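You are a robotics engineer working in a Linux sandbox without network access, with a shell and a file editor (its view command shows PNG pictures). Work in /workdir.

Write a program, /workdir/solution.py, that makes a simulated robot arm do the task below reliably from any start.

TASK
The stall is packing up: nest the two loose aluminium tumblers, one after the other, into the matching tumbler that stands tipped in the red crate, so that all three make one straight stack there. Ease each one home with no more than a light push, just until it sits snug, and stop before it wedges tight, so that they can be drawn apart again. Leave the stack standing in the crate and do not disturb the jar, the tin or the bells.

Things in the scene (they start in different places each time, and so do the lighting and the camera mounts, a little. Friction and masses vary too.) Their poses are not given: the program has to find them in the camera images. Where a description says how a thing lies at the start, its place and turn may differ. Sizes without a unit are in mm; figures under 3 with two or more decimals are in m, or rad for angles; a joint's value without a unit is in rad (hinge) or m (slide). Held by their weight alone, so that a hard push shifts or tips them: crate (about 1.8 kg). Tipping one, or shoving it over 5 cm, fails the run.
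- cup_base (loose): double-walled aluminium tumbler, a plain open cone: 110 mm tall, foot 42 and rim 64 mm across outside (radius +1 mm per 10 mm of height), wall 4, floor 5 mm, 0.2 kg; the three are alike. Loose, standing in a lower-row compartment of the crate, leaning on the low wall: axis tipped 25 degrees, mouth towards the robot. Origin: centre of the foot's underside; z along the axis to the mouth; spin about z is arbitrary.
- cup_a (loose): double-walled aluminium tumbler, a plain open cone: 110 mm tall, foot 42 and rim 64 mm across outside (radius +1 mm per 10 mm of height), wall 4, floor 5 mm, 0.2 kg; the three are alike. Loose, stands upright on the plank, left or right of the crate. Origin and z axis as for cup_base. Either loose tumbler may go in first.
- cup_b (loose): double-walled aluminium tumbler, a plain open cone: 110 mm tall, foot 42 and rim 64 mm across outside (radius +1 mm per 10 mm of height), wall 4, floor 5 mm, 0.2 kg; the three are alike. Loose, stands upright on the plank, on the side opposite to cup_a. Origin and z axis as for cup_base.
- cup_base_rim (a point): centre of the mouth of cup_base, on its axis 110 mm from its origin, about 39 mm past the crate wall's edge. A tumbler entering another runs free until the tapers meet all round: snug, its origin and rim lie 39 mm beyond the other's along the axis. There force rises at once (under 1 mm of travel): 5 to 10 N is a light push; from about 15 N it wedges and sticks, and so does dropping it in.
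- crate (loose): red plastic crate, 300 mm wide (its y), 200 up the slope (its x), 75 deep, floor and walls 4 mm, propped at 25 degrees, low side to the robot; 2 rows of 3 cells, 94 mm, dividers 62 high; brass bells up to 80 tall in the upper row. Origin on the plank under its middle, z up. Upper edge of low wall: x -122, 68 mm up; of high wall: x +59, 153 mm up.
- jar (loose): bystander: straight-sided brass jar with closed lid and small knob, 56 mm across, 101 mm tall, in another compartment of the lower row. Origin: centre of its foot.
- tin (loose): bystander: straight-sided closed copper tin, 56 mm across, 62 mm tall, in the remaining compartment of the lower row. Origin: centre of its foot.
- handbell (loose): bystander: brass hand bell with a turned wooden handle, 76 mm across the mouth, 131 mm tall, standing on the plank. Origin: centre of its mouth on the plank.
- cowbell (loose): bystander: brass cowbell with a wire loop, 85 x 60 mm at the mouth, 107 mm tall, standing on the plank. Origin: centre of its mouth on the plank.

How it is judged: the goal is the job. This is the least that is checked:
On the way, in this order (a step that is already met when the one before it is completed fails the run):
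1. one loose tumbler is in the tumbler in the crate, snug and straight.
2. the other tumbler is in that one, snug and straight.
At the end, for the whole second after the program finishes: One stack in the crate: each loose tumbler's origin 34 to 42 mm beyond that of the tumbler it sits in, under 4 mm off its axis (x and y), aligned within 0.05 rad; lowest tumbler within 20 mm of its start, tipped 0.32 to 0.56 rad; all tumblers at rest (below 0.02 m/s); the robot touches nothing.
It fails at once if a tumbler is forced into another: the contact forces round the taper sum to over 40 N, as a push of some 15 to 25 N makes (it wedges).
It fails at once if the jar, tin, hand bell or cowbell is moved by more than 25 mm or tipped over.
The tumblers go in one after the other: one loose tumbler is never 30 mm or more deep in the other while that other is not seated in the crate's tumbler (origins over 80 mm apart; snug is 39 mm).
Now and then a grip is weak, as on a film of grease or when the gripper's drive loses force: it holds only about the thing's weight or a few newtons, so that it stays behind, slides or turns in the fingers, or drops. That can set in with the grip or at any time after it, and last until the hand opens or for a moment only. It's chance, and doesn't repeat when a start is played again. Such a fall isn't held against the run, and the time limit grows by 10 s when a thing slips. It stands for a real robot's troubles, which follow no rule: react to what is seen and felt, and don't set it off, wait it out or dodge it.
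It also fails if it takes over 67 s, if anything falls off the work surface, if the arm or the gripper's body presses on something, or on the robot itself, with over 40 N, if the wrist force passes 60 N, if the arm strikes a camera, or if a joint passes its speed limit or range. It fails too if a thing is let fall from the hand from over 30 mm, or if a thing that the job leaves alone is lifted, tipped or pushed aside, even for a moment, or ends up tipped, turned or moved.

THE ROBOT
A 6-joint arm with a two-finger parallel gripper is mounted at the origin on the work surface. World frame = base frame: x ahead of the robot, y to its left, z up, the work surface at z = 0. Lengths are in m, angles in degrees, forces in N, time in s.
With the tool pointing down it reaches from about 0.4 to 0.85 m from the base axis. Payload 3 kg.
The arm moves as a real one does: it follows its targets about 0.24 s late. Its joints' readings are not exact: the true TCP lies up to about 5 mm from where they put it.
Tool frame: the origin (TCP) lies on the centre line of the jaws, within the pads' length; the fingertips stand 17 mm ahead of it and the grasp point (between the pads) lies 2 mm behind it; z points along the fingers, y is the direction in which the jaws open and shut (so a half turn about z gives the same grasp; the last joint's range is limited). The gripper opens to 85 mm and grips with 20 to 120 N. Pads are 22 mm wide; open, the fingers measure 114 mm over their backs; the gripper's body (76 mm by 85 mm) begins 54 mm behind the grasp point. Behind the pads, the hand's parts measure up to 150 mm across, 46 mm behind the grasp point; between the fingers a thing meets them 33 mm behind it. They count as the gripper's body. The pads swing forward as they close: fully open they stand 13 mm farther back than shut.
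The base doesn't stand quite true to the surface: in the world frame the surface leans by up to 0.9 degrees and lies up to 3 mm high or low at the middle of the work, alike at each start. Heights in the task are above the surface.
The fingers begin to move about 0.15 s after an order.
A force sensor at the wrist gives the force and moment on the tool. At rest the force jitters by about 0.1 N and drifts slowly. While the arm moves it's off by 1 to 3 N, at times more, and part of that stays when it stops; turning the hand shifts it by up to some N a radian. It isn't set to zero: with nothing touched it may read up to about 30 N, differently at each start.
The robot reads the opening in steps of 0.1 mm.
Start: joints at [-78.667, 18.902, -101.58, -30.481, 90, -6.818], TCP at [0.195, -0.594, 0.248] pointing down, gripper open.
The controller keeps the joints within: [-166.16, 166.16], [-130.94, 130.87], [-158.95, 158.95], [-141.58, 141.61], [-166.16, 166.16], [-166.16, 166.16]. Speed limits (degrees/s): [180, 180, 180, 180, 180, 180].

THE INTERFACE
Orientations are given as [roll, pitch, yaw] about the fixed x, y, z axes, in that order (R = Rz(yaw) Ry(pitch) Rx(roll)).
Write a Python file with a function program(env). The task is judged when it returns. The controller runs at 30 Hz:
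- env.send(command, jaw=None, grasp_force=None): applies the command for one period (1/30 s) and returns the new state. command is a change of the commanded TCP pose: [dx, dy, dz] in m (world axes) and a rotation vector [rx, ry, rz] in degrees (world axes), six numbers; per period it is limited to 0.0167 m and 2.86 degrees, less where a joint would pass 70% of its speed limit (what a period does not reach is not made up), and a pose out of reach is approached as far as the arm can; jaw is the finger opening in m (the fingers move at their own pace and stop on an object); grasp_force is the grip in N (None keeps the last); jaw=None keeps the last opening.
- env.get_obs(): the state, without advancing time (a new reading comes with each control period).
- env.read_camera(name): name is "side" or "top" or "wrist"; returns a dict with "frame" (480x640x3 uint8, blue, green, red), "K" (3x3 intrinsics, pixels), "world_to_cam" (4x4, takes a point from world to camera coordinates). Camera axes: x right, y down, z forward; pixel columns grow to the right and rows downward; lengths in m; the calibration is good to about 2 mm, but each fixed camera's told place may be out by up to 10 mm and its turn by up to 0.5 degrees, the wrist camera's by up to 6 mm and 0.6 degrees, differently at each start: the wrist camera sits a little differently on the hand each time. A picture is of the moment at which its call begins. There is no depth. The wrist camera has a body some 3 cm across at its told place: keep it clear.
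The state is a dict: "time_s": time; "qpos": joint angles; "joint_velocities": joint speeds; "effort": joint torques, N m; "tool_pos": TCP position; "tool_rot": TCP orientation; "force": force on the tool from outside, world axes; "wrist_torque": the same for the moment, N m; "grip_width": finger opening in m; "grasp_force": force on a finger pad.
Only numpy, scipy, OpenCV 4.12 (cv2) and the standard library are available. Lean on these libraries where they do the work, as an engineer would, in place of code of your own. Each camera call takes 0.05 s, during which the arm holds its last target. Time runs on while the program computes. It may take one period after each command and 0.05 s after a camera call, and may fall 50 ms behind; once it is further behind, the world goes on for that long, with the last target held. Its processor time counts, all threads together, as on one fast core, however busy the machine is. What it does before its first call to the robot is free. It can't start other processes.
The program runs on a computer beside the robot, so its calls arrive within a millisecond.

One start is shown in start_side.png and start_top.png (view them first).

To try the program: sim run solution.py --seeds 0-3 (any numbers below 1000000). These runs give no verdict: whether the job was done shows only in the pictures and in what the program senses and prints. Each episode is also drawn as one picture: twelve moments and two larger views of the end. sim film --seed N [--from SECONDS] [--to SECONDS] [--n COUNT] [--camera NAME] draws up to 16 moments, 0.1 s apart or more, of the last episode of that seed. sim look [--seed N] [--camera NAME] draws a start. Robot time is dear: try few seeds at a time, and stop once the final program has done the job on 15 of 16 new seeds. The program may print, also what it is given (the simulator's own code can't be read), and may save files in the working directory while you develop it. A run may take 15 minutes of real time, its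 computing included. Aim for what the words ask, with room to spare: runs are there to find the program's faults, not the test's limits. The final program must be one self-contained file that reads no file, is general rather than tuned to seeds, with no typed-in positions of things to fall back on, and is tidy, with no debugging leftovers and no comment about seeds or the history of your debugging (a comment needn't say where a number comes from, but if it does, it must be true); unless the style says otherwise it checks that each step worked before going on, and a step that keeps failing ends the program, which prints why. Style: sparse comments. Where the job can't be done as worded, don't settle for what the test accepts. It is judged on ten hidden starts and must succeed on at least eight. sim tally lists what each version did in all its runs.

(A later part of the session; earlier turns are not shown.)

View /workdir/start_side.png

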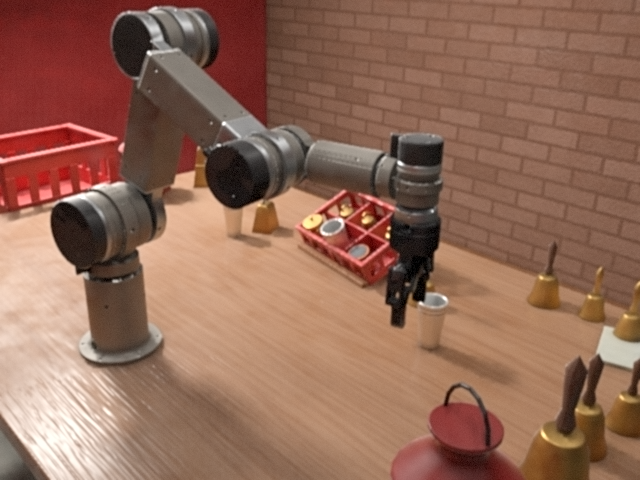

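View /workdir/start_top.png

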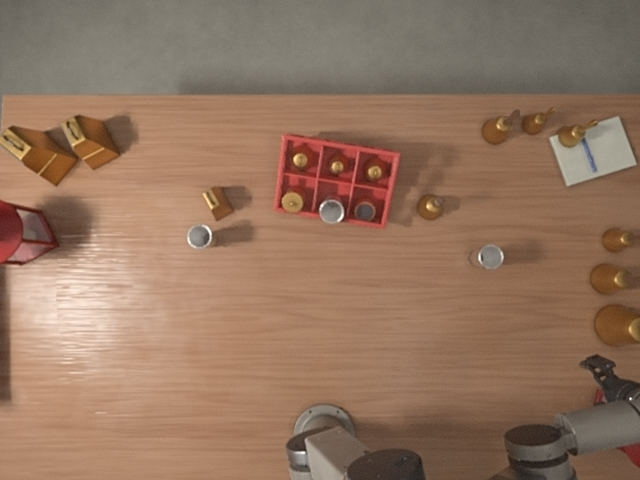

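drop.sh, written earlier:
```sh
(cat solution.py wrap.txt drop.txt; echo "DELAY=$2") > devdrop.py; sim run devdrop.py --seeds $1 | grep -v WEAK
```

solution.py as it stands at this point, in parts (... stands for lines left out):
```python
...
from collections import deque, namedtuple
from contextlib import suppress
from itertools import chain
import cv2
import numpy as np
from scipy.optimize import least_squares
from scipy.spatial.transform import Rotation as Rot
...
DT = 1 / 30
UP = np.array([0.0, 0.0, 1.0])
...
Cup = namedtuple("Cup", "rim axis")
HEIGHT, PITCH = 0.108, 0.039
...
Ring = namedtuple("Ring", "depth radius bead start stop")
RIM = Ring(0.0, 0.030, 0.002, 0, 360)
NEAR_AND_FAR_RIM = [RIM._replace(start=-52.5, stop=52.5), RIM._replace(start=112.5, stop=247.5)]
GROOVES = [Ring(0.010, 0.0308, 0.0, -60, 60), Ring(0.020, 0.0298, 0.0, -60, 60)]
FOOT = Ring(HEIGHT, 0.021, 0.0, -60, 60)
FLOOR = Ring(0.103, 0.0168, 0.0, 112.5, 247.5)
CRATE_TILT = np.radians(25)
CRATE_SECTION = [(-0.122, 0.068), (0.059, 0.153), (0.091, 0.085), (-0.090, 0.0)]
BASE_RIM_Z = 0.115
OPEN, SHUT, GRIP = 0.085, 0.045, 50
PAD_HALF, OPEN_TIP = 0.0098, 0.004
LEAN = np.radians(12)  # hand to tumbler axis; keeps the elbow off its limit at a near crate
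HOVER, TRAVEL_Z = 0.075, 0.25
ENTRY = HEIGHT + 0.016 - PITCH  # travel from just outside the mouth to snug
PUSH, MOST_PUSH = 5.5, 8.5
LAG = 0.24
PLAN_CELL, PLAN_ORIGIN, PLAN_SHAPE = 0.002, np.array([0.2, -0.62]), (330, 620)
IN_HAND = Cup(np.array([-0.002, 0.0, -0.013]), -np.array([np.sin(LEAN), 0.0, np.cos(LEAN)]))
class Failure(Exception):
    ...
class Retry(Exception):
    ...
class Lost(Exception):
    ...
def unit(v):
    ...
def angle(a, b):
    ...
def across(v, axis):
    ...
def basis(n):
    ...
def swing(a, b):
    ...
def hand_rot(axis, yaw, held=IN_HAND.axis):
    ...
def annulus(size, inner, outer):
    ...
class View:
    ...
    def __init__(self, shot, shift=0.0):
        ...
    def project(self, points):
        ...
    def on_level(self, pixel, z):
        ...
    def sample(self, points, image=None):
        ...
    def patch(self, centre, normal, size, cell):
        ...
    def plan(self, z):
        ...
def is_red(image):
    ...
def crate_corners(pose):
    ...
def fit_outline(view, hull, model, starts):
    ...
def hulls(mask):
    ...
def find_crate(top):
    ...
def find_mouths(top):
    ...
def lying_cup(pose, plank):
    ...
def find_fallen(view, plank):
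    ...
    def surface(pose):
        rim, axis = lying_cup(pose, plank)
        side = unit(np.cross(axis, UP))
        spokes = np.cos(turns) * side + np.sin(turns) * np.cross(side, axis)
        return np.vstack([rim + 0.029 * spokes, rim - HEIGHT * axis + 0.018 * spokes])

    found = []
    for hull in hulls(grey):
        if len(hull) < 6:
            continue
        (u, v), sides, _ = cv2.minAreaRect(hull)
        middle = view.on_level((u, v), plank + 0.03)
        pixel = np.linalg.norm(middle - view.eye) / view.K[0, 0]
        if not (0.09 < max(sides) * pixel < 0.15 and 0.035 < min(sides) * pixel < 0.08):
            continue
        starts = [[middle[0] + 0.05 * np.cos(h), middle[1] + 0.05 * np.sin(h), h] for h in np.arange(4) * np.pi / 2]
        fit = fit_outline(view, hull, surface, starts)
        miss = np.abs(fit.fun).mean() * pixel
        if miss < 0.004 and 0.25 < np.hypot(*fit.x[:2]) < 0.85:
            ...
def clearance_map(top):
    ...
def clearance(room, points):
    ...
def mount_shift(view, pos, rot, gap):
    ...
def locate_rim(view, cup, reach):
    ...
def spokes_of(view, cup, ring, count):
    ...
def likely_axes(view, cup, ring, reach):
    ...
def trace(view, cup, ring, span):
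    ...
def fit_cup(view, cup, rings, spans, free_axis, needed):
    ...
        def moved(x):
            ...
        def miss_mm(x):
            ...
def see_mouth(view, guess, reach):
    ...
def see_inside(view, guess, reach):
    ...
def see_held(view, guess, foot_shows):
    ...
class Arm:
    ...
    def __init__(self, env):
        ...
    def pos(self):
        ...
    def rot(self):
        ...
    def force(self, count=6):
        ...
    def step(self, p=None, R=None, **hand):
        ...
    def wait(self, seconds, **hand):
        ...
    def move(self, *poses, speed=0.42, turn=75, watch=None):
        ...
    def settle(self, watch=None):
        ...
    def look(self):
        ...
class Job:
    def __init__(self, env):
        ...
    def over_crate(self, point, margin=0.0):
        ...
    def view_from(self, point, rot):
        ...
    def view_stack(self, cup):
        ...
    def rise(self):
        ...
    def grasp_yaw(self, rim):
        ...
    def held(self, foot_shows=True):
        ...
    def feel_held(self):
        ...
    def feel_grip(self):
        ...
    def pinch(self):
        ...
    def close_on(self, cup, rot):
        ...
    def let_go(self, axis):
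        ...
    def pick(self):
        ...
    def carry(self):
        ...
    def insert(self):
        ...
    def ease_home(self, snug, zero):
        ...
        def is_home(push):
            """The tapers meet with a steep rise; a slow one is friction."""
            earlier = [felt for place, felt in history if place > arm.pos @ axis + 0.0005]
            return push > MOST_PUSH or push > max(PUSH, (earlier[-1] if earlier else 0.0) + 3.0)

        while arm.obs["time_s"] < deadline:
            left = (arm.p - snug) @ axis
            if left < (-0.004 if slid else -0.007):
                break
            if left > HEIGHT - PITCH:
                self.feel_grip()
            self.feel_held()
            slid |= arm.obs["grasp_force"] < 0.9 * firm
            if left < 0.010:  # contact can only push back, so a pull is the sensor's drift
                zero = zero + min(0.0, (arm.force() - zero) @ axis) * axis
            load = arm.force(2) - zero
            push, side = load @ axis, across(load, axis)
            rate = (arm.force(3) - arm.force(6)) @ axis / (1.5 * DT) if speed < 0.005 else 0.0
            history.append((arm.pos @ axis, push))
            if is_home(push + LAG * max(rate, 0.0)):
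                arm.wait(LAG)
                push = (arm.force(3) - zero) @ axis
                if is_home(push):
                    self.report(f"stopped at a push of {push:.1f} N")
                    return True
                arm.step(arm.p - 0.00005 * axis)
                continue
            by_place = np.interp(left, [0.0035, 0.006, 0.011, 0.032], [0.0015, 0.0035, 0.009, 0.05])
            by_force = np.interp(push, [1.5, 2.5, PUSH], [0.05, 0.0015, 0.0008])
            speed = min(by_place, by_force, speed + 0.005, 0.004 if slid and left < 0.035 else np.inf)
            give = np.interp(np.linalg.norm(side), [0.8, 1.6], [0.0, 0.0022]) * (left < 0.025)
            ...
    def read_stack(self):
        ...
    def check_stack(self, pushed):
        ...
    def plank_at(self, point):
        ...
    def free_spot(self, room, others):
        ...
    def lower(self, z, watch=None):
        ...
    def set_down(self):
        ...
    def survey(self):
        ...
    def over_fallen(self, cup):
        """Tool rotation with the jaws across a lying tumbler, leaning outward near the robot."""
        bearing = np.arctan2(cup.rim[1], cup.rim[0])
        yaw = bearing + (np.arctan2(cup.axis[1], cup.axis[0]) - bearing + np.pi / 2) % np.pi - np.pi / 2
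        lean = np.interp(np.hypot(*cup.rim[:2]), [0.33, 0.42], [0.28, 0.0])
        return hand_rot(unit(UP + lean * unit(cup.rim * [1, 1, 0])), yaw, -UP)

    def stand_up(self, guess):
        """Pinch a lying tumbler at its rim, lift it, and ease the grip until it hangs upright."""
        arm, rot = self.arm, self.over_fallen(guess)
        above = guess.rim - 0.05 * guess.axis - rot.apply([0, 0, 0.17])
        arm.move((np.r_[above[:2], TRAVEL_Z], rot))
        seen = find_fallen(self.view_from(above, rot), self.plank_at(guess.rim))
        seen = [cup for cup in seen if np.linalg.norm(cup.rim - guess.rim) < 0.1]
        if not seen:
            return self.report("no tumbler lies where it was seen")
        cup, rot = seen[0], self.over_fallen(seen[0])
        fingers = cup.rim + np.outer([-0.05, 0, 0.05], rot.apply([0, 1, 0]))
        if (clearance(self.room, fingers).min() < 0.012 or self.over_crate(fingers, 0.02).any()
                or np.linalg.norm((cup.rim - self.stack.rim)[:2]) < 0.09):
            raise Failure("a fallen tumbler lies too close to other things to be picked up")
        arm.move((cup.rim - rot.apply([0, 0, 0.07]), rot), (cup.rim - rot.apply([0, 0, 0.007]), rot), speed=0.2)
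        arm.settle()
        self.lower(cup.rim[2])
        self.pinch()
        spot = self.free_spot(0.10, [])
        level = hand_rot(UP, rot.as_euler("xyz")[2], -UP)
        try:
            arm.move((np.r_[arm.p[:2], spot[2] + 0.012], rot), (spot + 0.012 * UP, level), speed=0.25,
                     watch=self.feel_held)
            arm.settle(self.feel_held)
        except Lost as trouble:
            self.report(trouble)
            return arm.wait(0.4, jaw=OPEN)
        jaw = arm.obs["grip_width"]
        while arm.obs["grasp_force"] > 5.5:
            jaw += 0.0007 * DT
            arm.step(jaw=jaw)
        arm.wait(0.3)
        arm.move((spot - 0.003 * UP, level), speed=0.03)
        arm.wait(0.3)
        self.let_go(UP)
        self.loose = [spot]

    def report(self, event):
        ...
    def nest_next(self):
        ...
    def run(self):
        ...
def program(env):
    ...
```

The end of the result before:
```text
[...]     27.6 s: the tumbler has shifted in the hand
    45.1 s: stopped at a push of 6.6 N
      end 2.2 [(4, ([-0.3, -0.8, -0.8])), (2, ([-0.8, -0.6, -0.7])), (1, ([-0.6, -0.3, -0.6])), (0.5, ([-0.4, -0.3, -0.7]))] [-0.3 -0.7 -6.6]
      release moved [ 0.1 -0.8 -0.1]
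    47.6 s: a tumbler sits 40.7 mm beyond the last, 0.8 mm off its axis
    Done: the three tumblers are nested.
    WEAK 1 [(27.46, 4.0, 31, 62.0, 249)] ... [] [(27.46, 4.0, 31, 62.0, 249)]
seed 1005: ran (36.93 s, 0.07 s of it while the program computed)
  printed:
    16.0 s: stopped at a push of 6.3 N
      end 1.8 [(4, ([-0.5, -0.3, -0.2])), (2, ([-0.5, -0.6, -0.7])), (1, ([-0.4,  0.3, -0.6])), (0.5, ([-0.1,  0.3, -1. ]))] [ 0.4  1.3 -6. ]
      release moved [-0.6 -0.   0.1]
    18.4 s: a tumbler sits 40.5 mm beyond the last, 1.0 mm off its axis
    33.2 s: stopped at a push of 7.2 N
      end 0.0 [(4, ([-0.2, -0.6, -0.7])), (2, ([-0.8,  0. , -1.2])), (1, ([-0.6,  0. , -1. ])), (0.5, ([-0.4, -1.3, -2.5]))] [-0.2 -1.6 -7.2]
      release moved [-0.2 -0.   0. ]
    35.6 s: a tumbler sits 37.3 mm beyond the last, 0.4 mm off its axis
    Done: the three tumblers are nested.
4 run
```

```bash
cd /workdir; sed -i 's/\[0.8, 1.6\], \[0.0, 0.0022\]/[0.8, 1.5], [0.0, 0.0016]/' solution.py; grep -c '#D' solution.py; sim run solution.py --seeds 2000-2007 | grep -v drawn
```

```bash
cd /workdir; sim run solution.py --seeds 2008-2015 | grep -v drawn; ls pics | grep _20[01]
```

```text
0
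seed 2000: ran (34.57 s, 0.05 s of it while the program computed)
  peaks (forces smoothed over 0.04 s; joint_speed as a share of its limit): {'wrist_N': 25.22, 'joint_speed': 0.62}
  printed:
    17.2 s: stopped at a push of 7.1 N
    19.4 s: a tumbler sits 38.4 mm beyond the last, 0.4 mm off its axis
    31.0 s: stopped at a push of 7.8 N
    33.2 s: a tumbler sits 40.7 mm beyond the last, 0.8 mm off its axis
    Done: the three tumblers are nested.
seed 2001: ran (36.28 s, 0.06 s of it while the program computed)
  peaks (forces smoothed over 0.04 s; joint_speed as a share of its limit): {'wrist_N': 22.12, 'joint_speed': 0.6}
  printed:
    14.9 s: stopped at a push of 7.3 N
    17.1 s: a tumbler sits 41.8 mm beyond the last, 1.1 mm off its axis
    32.7 s: stopped at a push of 7.1 N
    34.9 s: a tumbler sits 38.0 mm beyond the last, 0.6 mm off its axis
    Done: the three tumblers are nested.
seed 2002: ran (36.72 s)
  peaks (forces smoothed over 0.04 s; joint_speed as a share of its limit): {'wrist_N': 26.86, 'joint_speed': 0.6}
  printed:
    18.0 s: stopped at a push of 6.9 N
    20.1 s: a tumbler sits 39.2 mm beyond the last, 0.2 mm off its axis
    33.2 s: stopped at a push of 5.8 N
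    35.4 s: a tumbler sits 38.6 mm beyond the last, 0.5 mm off its axis
    Done: the three tumblers are nested.
seed 2003: ran (35.28 s)
  peaks (forces smoothed over 0.04 s; joint_speed as a share of its limit): {'wrist_N': 25.27, 'joint_speed': 0.58}
  printed:
    14.8 s: stopped at a push of 7.4 N
    17.0 s: a tumbler sits 40.3 mm beyond the last, 0.4 mm off its axis
    31.8 s: stopped at a push of 6.2 N
    33.9 s: a tumbler sits 40.4 mm beyond the last, 0.5 mm off its axis
    Done: the three tumblers are nested.
seed 2004: ran (37.57 s, 0.05 s of it while the program computed)
  peaks (forces smoothed over 0.04 s; joint_speed as a share of its limit): {'wrist_N': 21.37, 'joint_speed': 0.62}
  printed:
    18.0 s: stopped at a push of 6.2 N
    20.2 s: a tumbler sits 39.5 mm beyond the last, 0.7 mm off its axis
    34.0 s: stopped at a push of 6.1 N
    36.2 s: a tumbler sits 40.2 mm beyond the last, 0.4 mm off its axis
    Done: the three tumblers are nested.
seed 2005: ran (37.78 s)
  peaks (forces smoothed over 0.04 s; joint_speed as a share of its limit): {'wrist_N': 23.09, 'joint_speed': 0.61}
  printed:
    18.0 s: stopped at a push of 6.7 N
    20.1 s: a tumbler sits 38.2 mm beyond the last, 0.8 mm off its axis
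    34.3 s: stopped at a push of 6.0 N
    36.4 s: a tumbler sits 41.1 mm beyond the last, 0.9 mm off its axis
    Done: the three tumblers are nested.
seed 2006: ran (38.25 s)
  peaks (forces smoothed over 0.04 s; joint_speed as a share of its limit): {'wrist_N': 21.8, 'joint_speed': 0.61}
  printed:
    19.5 s: stopped at a push of 6.6 N
    21.6 s: a tumbler sits 38.4 mm beyond the last, 0.5 mm off its axis
    34.7 s: stopped at a push of 6.7 N
    36.9 s: a tumbler sits 41.3 mm beyond the last, 0.3 mm off its axis
    Done: the three tumblers are nested.
seed 2007: ran (38.34 s, 0.09 s of it while the program computed)
  peaks (forces smoothed over 0.04 s; joint_speed as a share of its limit): {'wrist_N': 23.92, 'joint_speed': 0.62}
  printed:
    17.0 s: stopped at a push of 6.7 N
    19.2 s: a tumbler sits 41.2 mm beyond the last, 1.5 mm off its axis
    34.8 s: stopped at a push of 7.8 N
    37.0 s: a tumbler sits 37.3 mm beyond the last, 1.3 mm off its axis
    Done: the three tumblers are nested.
8 run
```

```text
seed 2008: ran (35.38 s, 0.07 s of it while the program computed)
  peaks (forces smoothed over 0.04 s; joint_speed as a share of its limit): {'wrist_N': 24.14, 'joint_speed': 0.62}
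  printed:
    16.8 s: stopped at a push of 5.5 N
    18.9 s: a tumbler sits 39.5 mm beyond the last, 0.4 mm off its axis
    31.9 s: stopped at a push of 7.9 N
    34.0 s: a tumbler sits 40.3 mm beyond the last, 0.8 mm off its axis
    Done: the three tumblers are nested.
seed 2009: ran (36.85 s, 0.13 s of it while the program computed)
  peaks (forces smoothed over 0.04 s; joint_speed as a share of its limit): {'wrist_N': 25.18, 'joint_speed': 0.62}
  printed:
    16.9 s: stopped at a push of 5.9 N
    19.1 s: a tumbler sits 40.1 mm beyond the last, 0.6 mm off its axis
    33.3 s: stopped at a push of 7.0 N
    35.5 s: a tumbler sits 39.7 mm beyond the last, 0.8 mm off its axis
    Done: the three tumblers are nested.
seed 2010: ran (38.3 s, 0.08 s of it while the program computed)
  peaks (forces smoothed over 0.04 s; joint_speed as a share of its limit): {'wrist_N': 25.93, 'joint_speed': 0.6}
  printed:
    16.8 s: stopped at a push of 6.9 N
    19.0 s: a tumbler sits 39.9 mm beyond the last, 0.7 mm off its axis
    34.8 s: stopped at a push of 8.1 N
    37.0 s: a tumbler sits 37.7 mm beyond the last, 0.1 mm off its axis
    Done: the three tumblers are nested.
seed 2011: ran (34.29 s, 0.11 s of it while the program computed)
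  peaks (forces smoothed over 0.04 s; joint_speed as a share of its limit): {'wrist_N': 21.02, 'joint_speed': 0.61}
  printed:
    16.2 s: stopped at a push of 10.2 N
    18.3 s: a tumbler sits 38.1 mm beyond the last, 1.4 mm off its axis
    30.8 s: stopped at a push of 6.3 N
    32.9 s: a tumbler sits 40.9 mm beyond the last, 0.8 mm off its axis
    Done: the three tumblers are nested.
seed 2012: ran (35.42 s)
  peaks (forces smoothed over 0.04 s; joint_speed as a share of its limit): {'wrist_N': 26.05, 'joint_speed': 0.62}
  printed:
    15.8 s: stopped at a push of 7.8 N
    18.1 s: a tumbler sits 39.3 mm beyond the last, 0.7 mm off its axis
    31.8 s: stopped at a push of 6.5 N
    34.1 s: a tumbler sits 38.2 mm beyond the last, 0.1 mm off its axis
    Done: the three tumblers are nested.
seed 2013: ran (38.68 s)
  peaks (forces smoothed over 0.04 s; joint_speed as a share of its limit): {'wrist_N': 23.03, 'joint_speed': 0.61}
  printed:
    16.9 s: stopped at a push of 6.6 N
    19.0 s: a tumbler sits 39.0 mm beyond the last, 0.5 mm off its axis
    35.2 s: stopped at a push of 6.3 N
    37.3 s: a tumbler sits 40.4 mm beyond the last, 0.8 mm off its axis
    Done: the three tumblers are nested.
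seed 2014: ran (37.63 s, 0.08 s of it while the program computed)
  peaks (forces smoothed over 0.04 s; joint_speed as a share of its limit): {'wrist_N': 26.63, 'joint_speed': 0.62}
  printed:
    17.9 s: stopped at a push of 6.5 N
    20.1 s: a tumbler sits 38.4 mm beyond the last, 0.4 mm off its axis
    34.1 s: stopped at a push of 8.4 N
    36.3 s: a tumbler sits 40.3 mm beyond the last, 0.3 mm off its axis
    Done: the three tumblers are nested.
seed 2015: ran (35.58 s)
  peaks (forces smoothed over 0.04 s; joint_speed as a share of its limit): {'wrist_N': 22.21, 'joint_speed': 0.6}
  printed:
    16.8 s: stopped at a push of 6.2 N
    19.0 s: a tumbler sits 38.2 mm beyond the last, 0.7 mm off its axis
    32.1 s: stopped at a push of 7.8 N
    34.2 s: a tumbler sits 40.7 mm beyond the last, 0.1 mm off its axis
    Done: the three tumblers are nested.
8 run
film_74_2000.png
film_74_2001.png
film_74_2002.png
film_74_2003.png
film_74_2004.png
film_74_2005.png
film_74_2006.png
film_74_2007.png
film_82_2008.png
film_82_2009.png
film_82_2010.png
film_82_2011.png
film_82_2012.png
film_82_2013.png
film_82_2014.png
film_82_2015.png
```

```bash
cd /workdir; for s in $(seq 2000 2015); do sim look --seed $s --camera top | cut -d' ' -f2; done > looks.txt; python3 -c "
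import cv2,numpy as np,glob
I=[]
for s,f in zip(range(2000,2016),open('looks.txt').read().split()):
    e=cv2.imread(glob.glob(f'pics/film_*_{s}.png')[0]);a=cv2.resize(cv2.imread(f),(600,450),interpolation=cv2.INTER_AREA);t=e[675:,600:]
    d=np.clip(cv2.absdiff(cv2.GaussianBlur(a,(3,3),0),cv2.GaussianBlur(t,(3,3),0)).astype(int)*4,0,255).astype(np.uint8)
    I.append(np.vstack([np.hstack([t[110:270,130:480],cv2.resize(e[675:935,130:480],(140,160))]),np.hstack([d[110:270,130:480],np.zeros((160,140,3),np.uint8)])]))
cv2.imwrite('m.png',np.vstack([np.hstack(I[i:i+4]) for i in range(0,16,4)]))"; sh drop.sh 3001-3002 1.3 | grep -v drawn; sim tally solution.py
```

View /workdir/m.png

```text
seed 3001: ran (60.1 s)
  peaks (forces smoothed over 0.04 s; joint_speed as a share of its limit): {'wrist_N': 19.89, 'joint_speed': 0.62}
  printed:
    8.9 s: the grip went weak
    9.1 s: the tumbler slipped out
    25.1 s: stopped at a push of 7.4 N
    27.2 s: a tumbler sits 41.5 mm beyond the last, 1.0 mm off its axis
    56.5 s: stopped at a push of 6.4 N
    58.8 s: a tumbler sits 37.2 mm beyond the last, 1.2 mm off its axis
    Done: the three tumblers are nested.
    d/r_172655.pk qmin [-146.5  -94.1   81.6  -63.6] qmax [-82.2  -6.5  97.8  40.1]
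seed 3002: stopped at 34.50 s: the force at the wrist passed 60 N (34.5 s, 0.05 s of it while the program computed)
  peaks (forces smoothed over 0.04 s; joint_speed as a share of its limit): {'wrist_N': 74.49, 'joint_speed': 0.62}
  printed:
    8.6 s: the grip went weak
    8.9 s: the tumbler slipped out
    24.3 s: stopped at a push of 6.4 N
    26.5 s: a tumbler sits 39.5 mm beyond the last, 0.4 mm off its axis
    d/r_174121.pk qmin [-148.   -94.    83.2  -34.3] qmax [-74.9  -8.5  97.8  40.4]
2 run
versions 1-11: 30 runs
version 12, devdrop.py: 3 runs, on seeds 22-24; peak wrist force 25 N, highest fall 44 mm, largest shift of a thing to be left alone 3 mm
version 13, devdrop.py: 1 runs, on seeds 25; peak wrist force 23 N, highest fall 7 mm, largest shift of a thing to be left alone 0 mm
version 14, devdrop.py: 1 runs, on seeds 26; peak wrist force 26 N, highest fall 1 mm, largest shift of a thing to be left alone 1 mm
version 15, devp.py: 1 runs, on seeds 27; peak wrist force 21 N, highest fall 0 mm, largest shift of a thing to be left alone 1 mm
version 16, dev.py: 5 runs, on seeds 109,123,127,139,141; peak wrist force 27 N, highest fall 0 mm, largest shift of a thing to be left alone 1 mm
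version 17, solution.py: 8 runs, on seeds 1000-1007; peak wrist force 26 N, highest fall 0 mm, largest shift of a thing to be left alone 2 mm
version 18, devrel.py: 5 runs, on seeds 27,139,141,1005-1006; peak wrist force 24 N, highest fall 0 mm, largest shift of a thing to be left alone 1 mm
version 19, devrel.py: 5 runs, on seeds 11,27,139,141,1002; peak wrist force 26 N, highest fall 0 mm, largest shift of a thing to be left alone 1 mm
version 20, devrel.py: 3 runs, on seeds 27,109,141; peak wrist force 24 N, highest fall 0 mm, largest shift of a thing to be left alone 1 mm
version 21, devrel.py: 4 runs, on seeds 27,109,141,1005; peak wrist force 24 N, highest fall 0 mm, largest shift of a thing to be left alone 1 mm
version 22, solution.py as it stands: 16 runs, on seeds 2000-2015; peak wrist force 27 N, highest fall 0 mm, largest shift of a thing to be left alone 1 mm
version 23, devdrop.py: 2 runs, on seeds 3001-3002; peak wrist force 74 N, highest fall 107 mm, largest shift of a thing to be left alone 1 mm
```

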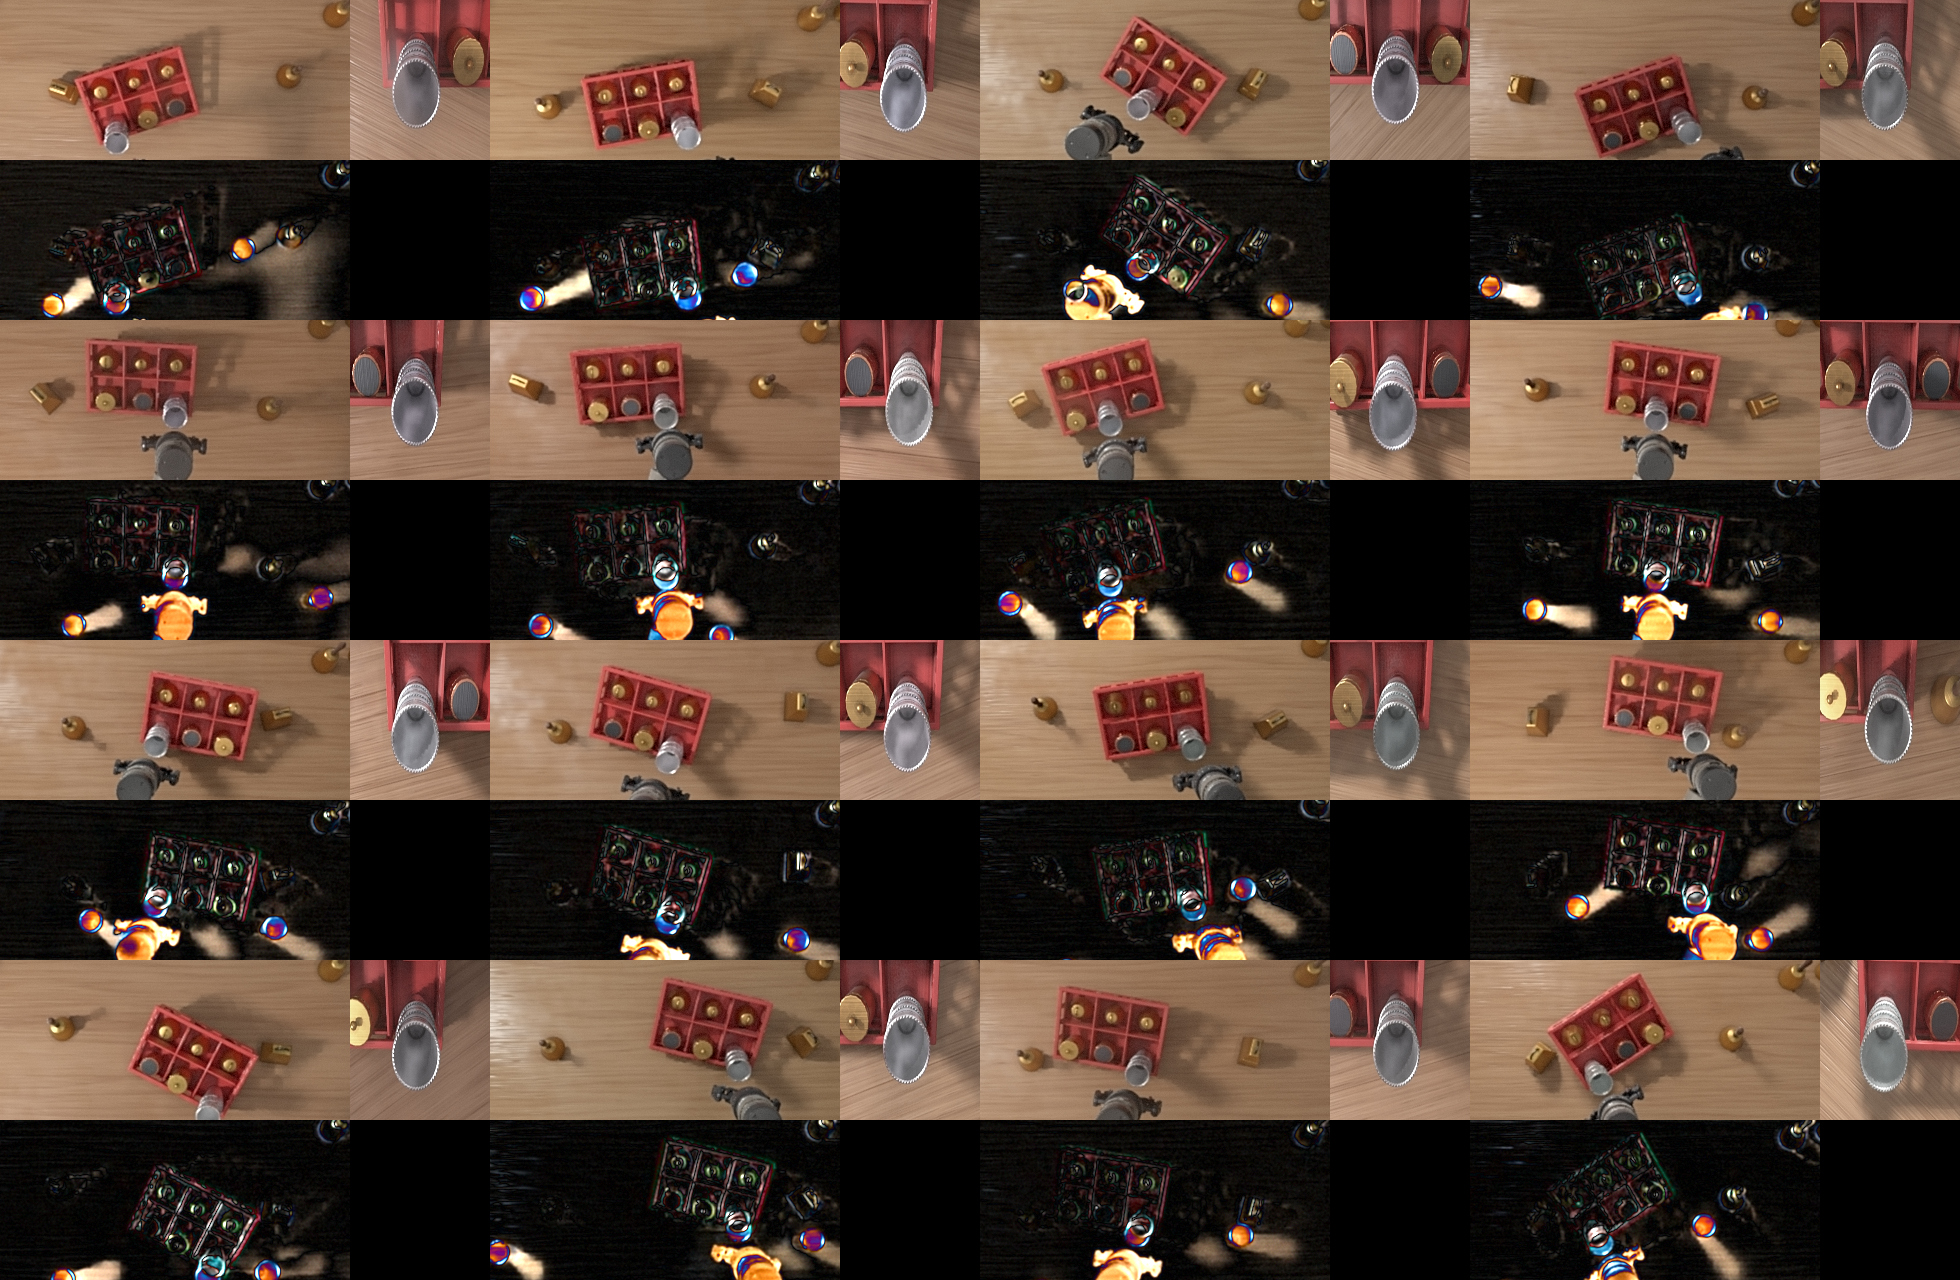

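```bash
cd /workdir; python3 -c "
from debug_version import *
import pickle
np.set_printoptions(precision=1,suppress=True)
D=pickle.load(open('d/r_174121.pk','rb'));print([(s[0],round(s[1]['time_s'],1)) for s in D['S'][1:]])
for l in D['log'][-40::3]: print(round(l['time_s'],2),l['tool_pos']*1e3,l['force'],l['qpos'])
for s in D['S'][-3:]: find_fallen(View(s[2]),0.)
cv2.imwrite('m.png',np.hstack([s[2]['frame'] for s in D['S'][-3:]]))"; sim film --seed 3002 --from 32.5 --to 34.5 --n 8 --camera wrist
```

View /workdir/m.png

```text
[('wrist', 0.1), ('wrist', 2.9), ('wrist', 5.0), ('wrist', 10.4), ('wrist', 12.6), ('wrist', 18.6), ('wrist', 26.5), ('top', 29.3), ('top', 29.9), ('top', 29.9), ('top', 30.5), ('wrist', 33.7)]
33.12 [442.9 -94.1 215.7] [ 2.8 -5.8 -5. ] [ -21.2   -2.9 -134.1  -40.2   89.6   35.2]
33.22 [442.8 -93.7 207.2] [ 2.3 -6.5 -4.5] [ -21.2   -1.7 -135.   -42.3   89.6   35.3]
33.32 [442.4 -93.3 202.4] [ 2.6 -6.2 -4.1] [ -21.2   -1.  -135.6  -43.5   89.6   35.3]
33.42 [441.9 -92.8 199.7] [ 2.3 -6.1 -3.9] [ -21.1   -0.7 -135.9  -44.2   89.6   35.3]
33.52 [441.5 -92.5 198.4] [ 1.7 -6.  -4.5] [ -21.1   -0.5 -136.1  -44.5   89.6   35.3]
33.62 [441.3 -92.4 197.7] [ 1.8 -6.1 -3.8] [ -21.1   -0.4 -136.1  -44.6   89.6   35.3]
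33.72 [441.4 -91.9 197.3] [ 2.1 -6.  -3.9] [ -21.1   -0.4 -136.2  -44.7   89.7   35.3]
33.87 [441.3 -91.8 197. ] [ 2.  -6.2 -3.9] [ -21.1   -0.4 -136.2  -44.7   89.7   35.3]
33.97 [440.9 -91.3 195.7] [ 2.2 -6.2 -3.5] [ -21.    -0.2 -136.4  -45.1   89.7   35.3]
34.07 [439.4 -89.6 190.8] [ 2.9 -5.6 -4.4] [ -20.9    0.3 -137.2  -46.4   89.7   35.3]
34.17 [436.7 -86.4 181.4] [ 2.2 -6.5 -3.7] [ -20.7    1.5 -138.6  -48.9   89.7   35.3]
34.27 [432.8 -82.  168.1] [ 2.6 -5.7 -3.5] [ -20.3    3.3 -140.5  -52.7   89.7   35.3]
34.37 [428.1 -76.7 152.3] [ 1.8 -5.4 -6.1] [ -19.8    5.8 -142.7  -57.4   89.7   35.3]
34.47 [424.  -71.8 137.2] [-20.2 -17.7  53.9] [ -19.4    8.8 -144.8  -62.6   89.7   35.3]
fallen [410.  -50.1 123.7] 3.9 [ 43.8 118.6]
fallen [409.9 -50.1 123.7] 3.9 [ 43.8 118.6]
fallen [518.3 -31.4 246.4] 13.7 [ 37.7 104.5]
fallen [406.6 -60.  126.7] 3.2 [121.8  38.6]
picture: /workdir/pics/part_1_3002.png
```

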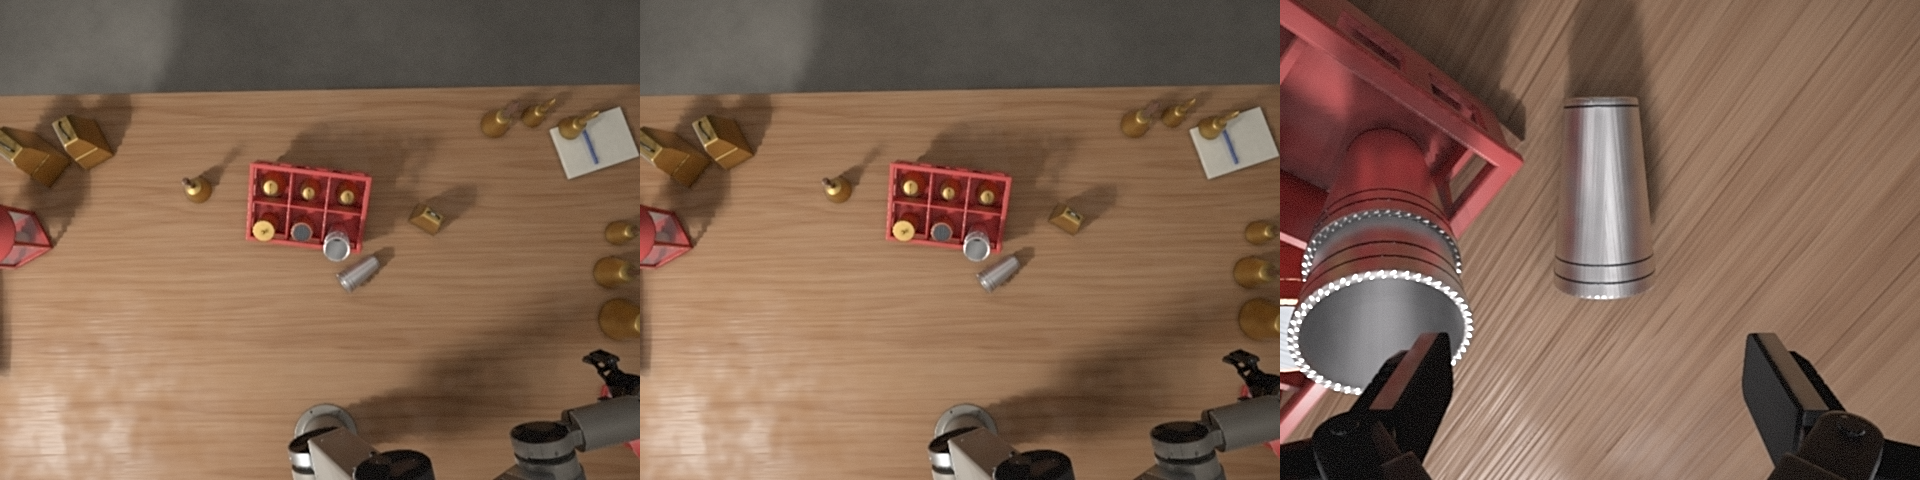

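```bash
cd /workdir; python3 - <<'E'
s=open('solution.py').read()
def R(a,b):
    global s
    assert a in s,a
    s=s.replace(a,b)
a=s.index("        fingers = cup.rim + np.outer"); b=s.index("        self.lower(cup.rim[2])")
s=s[:a]+'''        if not self.hand_fits(cup.rim, rot):
            raise Failure("a fallen tumbler lies too close to other things to be picked up")
        arm.move((np.r_[cup.rim[:2], arm.p[2]], rot))
        arm.move((cup.rim + 0.007 * UP, rot), speed=0.2)
        arm.settle()
'''+s[b:]
R('''    def stand_up(self, guess):''','''    def hand_fits(self, point, rot):
        """Whether fingers, body and camera clear everything on the way down to a low grasp."""
        fingers = point + rot.apply([[0, y, 0] for y in (-0.05, 0, 0.05)])
        upper = point + rot.apply([[0, -0.06, -0.05], [0, 0.06, -0.05], [0.03, 0, -0.1], [-0.03, 0, -0.1],
                                   [0.08, 0, -0.126]])
        parts = np.vstack([fingers, upper])
        return (clearance(self.room, parts).min() > 0.012 and not self.over_crate(parts, 0.02).any()
                and np.linalg.norm((parts - self.stack.rim)[:, :2], axis=1).min() > 0.06)

    def stand_up(self, guess):''')
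R("0.035 < min(sides)","0.03 < min(sides)");R("miss < 0.004","miss < 0.005")
open('solution.py','w').write(s)
E
sh drop.sh 3002-3004 1.3 | grep -v 'drawn\|qmin'
```

```text
seed 3002: ran (34.49 s, 0.14 s of it while the program computed)
  peaks (forces smoothed over 0.04 s; joint_speed as a share of its limit): {'wrist_N': 23.42, 'joint_speed': 0.62}
  printed:
    8.6 s: the grip went weak
    8.9 s: the tumbler slipped out
    24.3 s: stopped at a push of 6.4 N
    26.5 s: a tumbler sits 39.5 mm beyond the last, 0.4 mm off its axis
    Stopped: a fallen tumbler lies too close to other things to be picked up
seed 3003: ran (33.98 s, 0.1 s of it while the program computed)
  peaks (forces smoothed over 0.04 s; joint_speed as a share of its limit): {'wrist_N': 21.81, 'joint_speed': 0.61}
  printed:
    9.2 s: the grip went weak
    9.5 s: the tumbler slipped out
    22.8 s: stopped at a push of 7.3 N
    25.0 s: a tumbler sits 39.3 mm beyond the last, 0.6 mm off its axis
    Stopped: a fallen tumbler lies too close to other things to be picked up
seed 3004: ran (31.55 s)
  peaks (forces smoothed over 0.04 s; joint_speed as a share of its limit): {'wrist_N': 22.49, 'joint_speed': 0.61}
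  printed:
    9.5 s: the grip went weak
    9.7 s: the tumbler slipped out
    24.6 s: stopped at a push of 7.0 N
    26.7 s: a tumbler sits 39.5 mm beyond the last, 0.2 mm off its axis
    Stopped: a tumbler has fallen where it cannot be picked up
3 run
```

```bash
cd /workdir; python3 -c "
from debug_version import *
import pickle,glob,os
np.set_printoptions(precision=1,suppress=True)
I=[]
for f in sorted(glob.glob('d/r_*'),key=os.path.getmtime)[-3:]:
  D=pickle.load(open(f,'rb'));t=[s for s in D['S'] if s[0]=='top'][-1];print(f);find_fallen(View(t[2]),0.)
  I.append(np.vstack([t[2]['frame'],D['S'][-1][2]['frame']]))
cv2.imwrite('m.png',np.hstack(I))"
```

View /workdir/m.png

```text
d/r_169447.pk
d/r_174121.pk
fallen [410.9 -49.4 122.8] 3.7 [ 45.9 118.5]
d/r_171608.pk
fallen [467.3  93.8 115. ] 4.7 [ 42.9 115.8]
```

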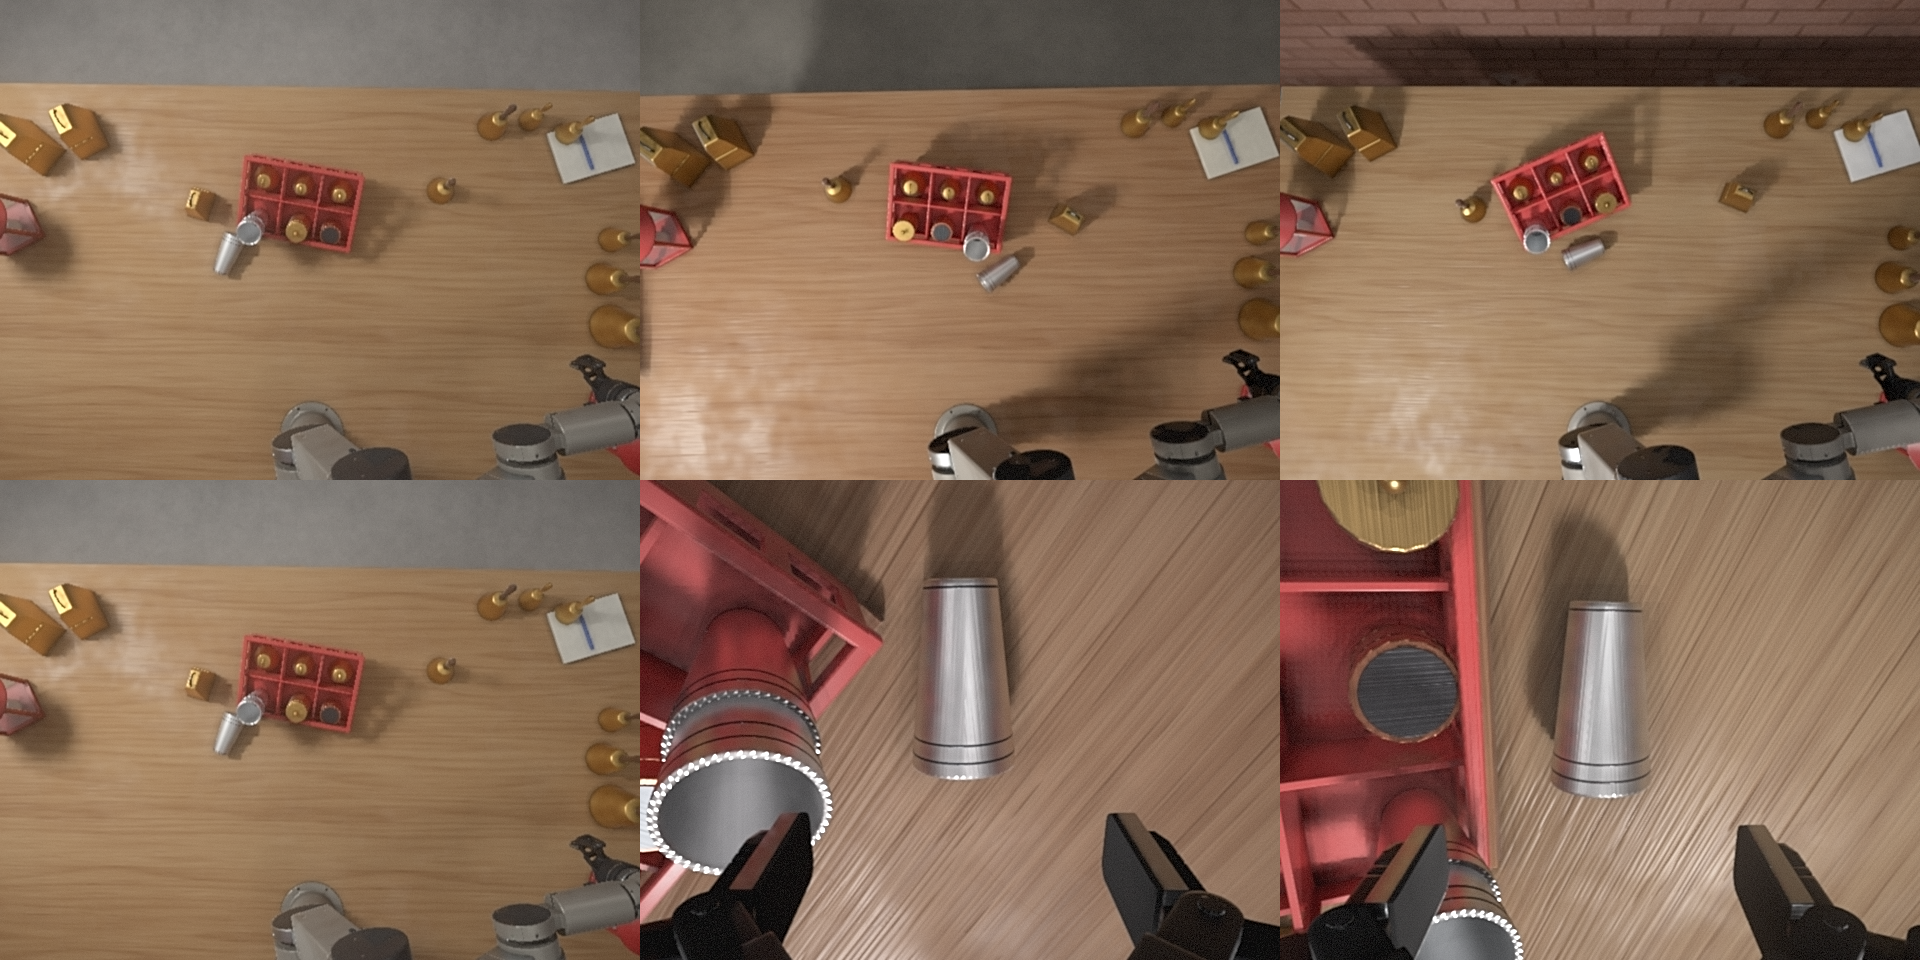

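```bash
cd /workdir; sim run solution.py --seeds 5000-5015 | grep -v drawn | sed 's/peaks (forces.*limit)://; s/beyond the last//; s/its axis//' | grep -v printed; sim tally solution.py | tail -2; python3 -c "
import cv2,numpy as np,glob
I=[]
for s in range(5000,5016):
    e=cv2.imread(glob.glob(f'pics/film_*_{s}.png')[0]);I.append(np.hstack([e[785:945,730:1080],cv2.resize(e[675:935,170:430],(160,160))]))
cv2.imwrite('m.png',np.vstack([np.hstack(I[i:i+4]) for i in range(0,16,4)]))"; grep -n 'open(\|seed\|#D' solution.py; wc -l solution.py
```

View /workdir/m.png

```text
seed 5000: ran (45.1 s, 0.15 s of it while the program computed)
   {'wrist_N': 21.97, 'joint_speed': 0.61}
    8.6 s: the grip went weak
    24.8 s: stopped at a push of 8.1 N
    27.0 s: a tumbler sits 41.1 mm , 1.6 mm off 
    41.5 s: stopped at a push of 6.5 N
    43.8 s: a tumbler sits 38.0 mm , 1.0 mm off 
    Done: the three tumblers are nested.
seed 5001: ran (43.92 s, 0.1 s of it while the program computed)
   {'wrist_N': 24.7, 'joint_speed': 0.6}
    6.2 s: the grip went weak
    18.9 s: stopped at a push of 7.0 N
    21.2 s: the top tumbler is not yet snug
    23.6 s: stopped at a push of 7.1 N
    25.8 s: a tumbler sits 41.1 mm , 1.0 mm off 
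    40.3 s: stopped at a push of 7.4 N
    42.6 s: a tumbler sits 38.6 mm , 0.8 mm off 
    Done: the three tumblers are nested.
seed 5002: ran (40.13 s)
   {'wrist_N': 21.27, 'joint_speed': 0.62}
    17.7 s: stopped at a push of 6.5 N
    19.9 s: a tumbler sits 39.9 mm , 0.9 mm off 
    23.7 s: the grip went weak
    36.6 s: stopped at a push of 6.3 N
    38.8 s: a tumbler sits 40.0 mm , 1.0 mm off 
    Done: the three tumblers are nested.
seed 5003: ran (35.02 s, 0.1 s of it while the program computed)
   {'wrist_N': 23.23, 'joint_speed': 0.61}
    15.3 s: stopped at a push of 6.4 N
    17.5 s: a tumbler sits 40.6 mm , 1.4 mm off 
    31.4 s: stopped at a push of 7.4 N
    33.7 s: a tumbler sits 38.0 mm , 1.1 mm off 
    Done: the three tumblers are nested.
seed 5004: ran (46.16 s, 0.07 s of it while the program computed)
   {'wrist_N': 27.43, 'joint_speed': 0.62}
    18.6 s: stopped at a push of 9.3 N
    20.8 s: a tumbler sits 40.7 mm , 0.8 mm off 
    25.2 s: the grip went weak
    42.6 s: stopped at a push of 6.7 N
    44.8 s: a tumbler sits 38.4 mm , 0.8 mm off 
    Done: the three tumblers are nested.
seed 5005: ran (35.87 s, 0.05 s of it while the program computed)
   {'wrist_N': 25.59, 'joint_speed': 0.61}
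    15.8 s: stopped at a push of 8.0 N
    18.0 s: a tumbler sits 40.7 mm , 1.2 mm off 
    32.3 s: stopped at a push of 6.2 N
    34.5 s: a tumbler sits 38.3 mm , 0.5 mm off 
    Done: the three tumblers are nested.
seed 5006: ran (36.98 s)
   {'wrist_N': 23.35, 'joint_speed': 0.61}
    17.1 s: stopped at a push of 6.4 N
    19.3 s: a tumbler sits 39.8 mm , 0.6 mm off 
    33.4 s: stopped at a push of 6.9 N
    35.6 s: a tumbler sits 38.1 mm , 0.8 mm off 
    Done: the three tumblers are nested.
seed 5007: ran (36.72 s)
   {'wrist_N': 25.31, 'joint_speed': 0.6}
    16.6 s: stopped at a push of 6.9 N
    18.8 s: a tumbler sits 38.9 mm , 1.2 mm off 
    33.2 s: stopped at a push of 6.3 N
    35.4 s: a tumbler sits 39.9 mm , 0.2 mm off 
    Done: the three tumblers are nested.
seed 5008: ran (35.78 s)
   {'wrist_N': 19.09, 'joint_speed': 0.61}
    16.4 s: stopped at a push of 8.3 N
    18.6 s: a tumbler sits 40.6 mm , 1.3 mm off 
    32.3 s: stopped at a push of 6.8 N
    34.4 s: a tumbler sits 39.7 mm , 1.0 mm off 
    Done: the three tumblers are nested.
seed 5009: ran (36.4 s, 0.05 s of it while the program computed)
   {'wrist_N': 24.0, 'joint_speed': 0.59}
    16.3 s: stopped at a push of 5.9 N
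    18.4 s: a tumbler sits 40.1 mm , 0.2 mm off 
    32.9 s: stopped at a push of 6.7 N
    35.0 s: a tumbler sits 39.0 mm , 0.6 mm off 
    Done: the three tumblers are nested.
seed 5010: ran (41.75 s)
   {'wrist_N': 23.65, 'joint_speed': 0.62}
    6.8 s: the grip went weak
    19.7 s: stopped at a push of 7.0 N
    21.9 s: a tumbler sits 41.6 mm , 1.2 mm off 
    26.1 s: the grip went weak
    38.2 s: stopped at a push of 9.7 N
    40.4 s: a tumbler sits 38.3 mm , 2.8 mm off 
    Done: the three tumblers are nested.
seed 5011: ran (47.63 s, 0.16 s of it while the program computed)
   {'wrist_N': 22.13, 'joint_speed': 0.62}
    17.5 s: stopped at a push of 8.2 N
    19.7 s: a tumbler sits 39.5 mm , 1.1 mm off 
    26.7 s: the tumbler has shifted in the hand
    44.1 s: stopped at a push of 9.2 N
    46.3 s: a tumbler sits 39.7 mm , 0.6 mm off 
    Done: the three tumblers are nested.
seed 5012: ran (37.35 s)
   {'wrist_N': 22.83, 'joint_speed': 0.61}
    17.2 s: stopped at a push of 6.3 N
    19.4 s: a tumbler sits 40.0 mm , 0.5 mm off 
    33.8 s: stopped at a push of 6.2 N
    36.0 s: a tumbler sits 37.5 mm , 0.8 mm off 
    Done: the three tumblers are nested.
seed 5013: ran (35.62 s)
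   {'wrist_N': 24.81, 'joint_speed': 0.61}
    16.4 s: stopped at a push of 6.8 N
    18.6 s: a tumbler sits 42.0 mm , 1.4 mm off 
    32.2 s: stopped at a push of 6.1 N
    34.3 s: a tumbler sits 37.5 mm , 0.9 mm off 
    Done: the three tumblers are nested.
seed 5014: ran (34.92 s)
   {'wrist_N': 25.57, 'joint_speed': 0.59}
    16.4 s: stopped at a push of 7.3 N
    18.6 s: a tumbler sits 39.1 mm , 0.6 mm off 
    31.4 s: stopped at a push of 7.2 N
    33.6 s: a tumbler sits 40.7 mm , 0.7 mm off 
    Done: the three tumblers are nested.
seed 5015: ran (48.9 s, 0.07 s of it while the program computed)
   {'wrist_N': 20.98, 'joint_speed': 0.62}
    16.6 s: stopped at a push of 7.5 N
    18.9 s: a tumbler sits 40.2 mm , 0.7 mm off 
    26.8 s: the tumbler has shifted in the hand
    45.4 s: stopped at a push of 8.2 N
    47.5 s: a tumbler sits 37.6 mm , 0.8 mm off 
    Done: the three tumblers are nested.
16 run
version 24, devdrop.py: 3 runs, on seeds 3002-3004; peak wrist force 23 N, highest fall 107 mm, largest shift of a thing to be left alone 0 mm
version 25, solution.py as it stands: 16 runs, on seeds 5000-5015; peak wrist force 27 N, highest fall 0 mm, largest shift of a thing to be left alone 2 mm
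814 solution.py
```

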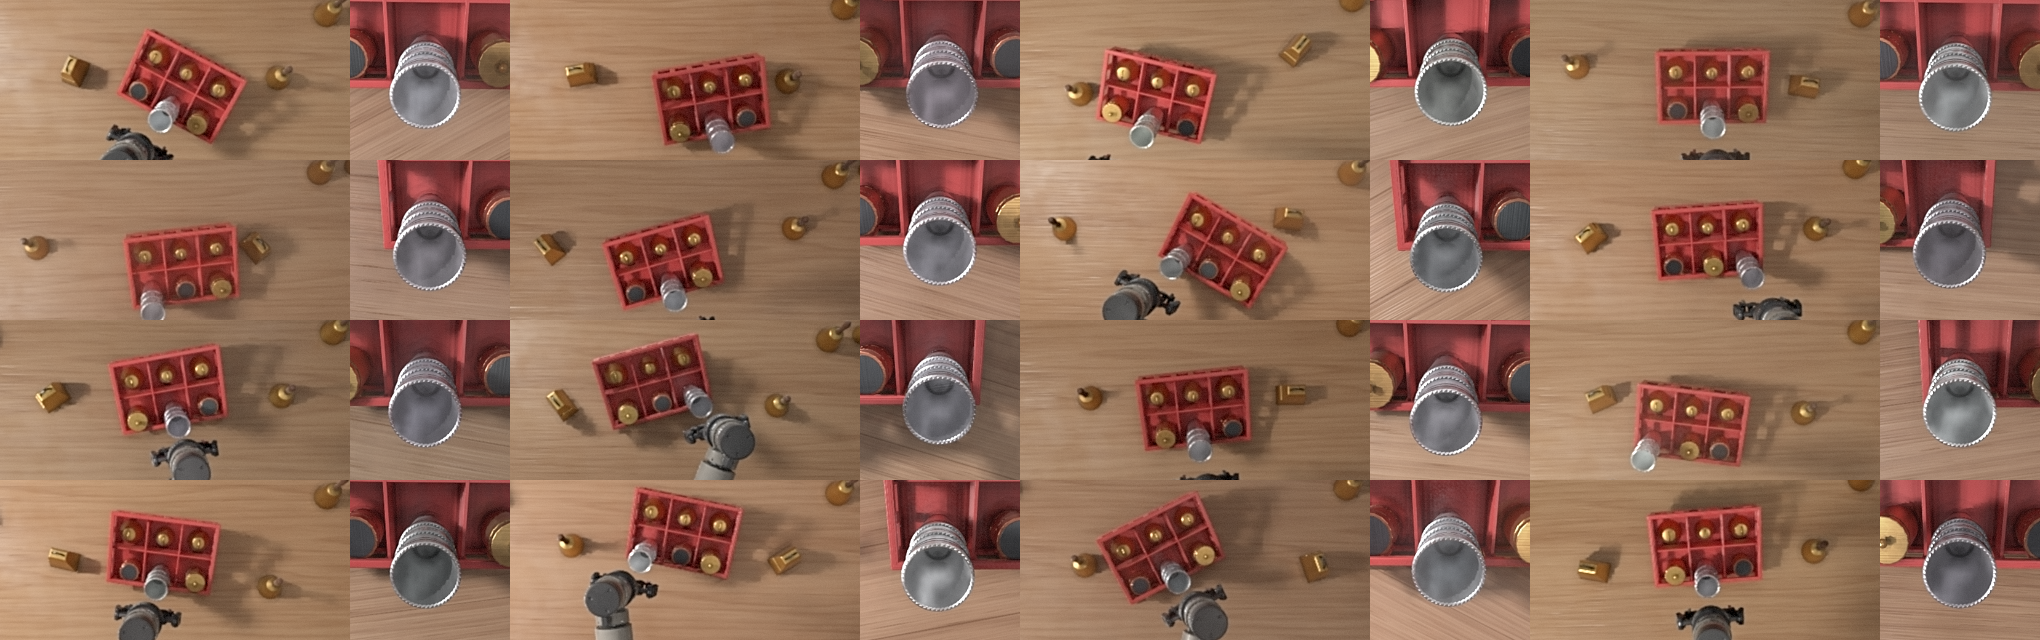

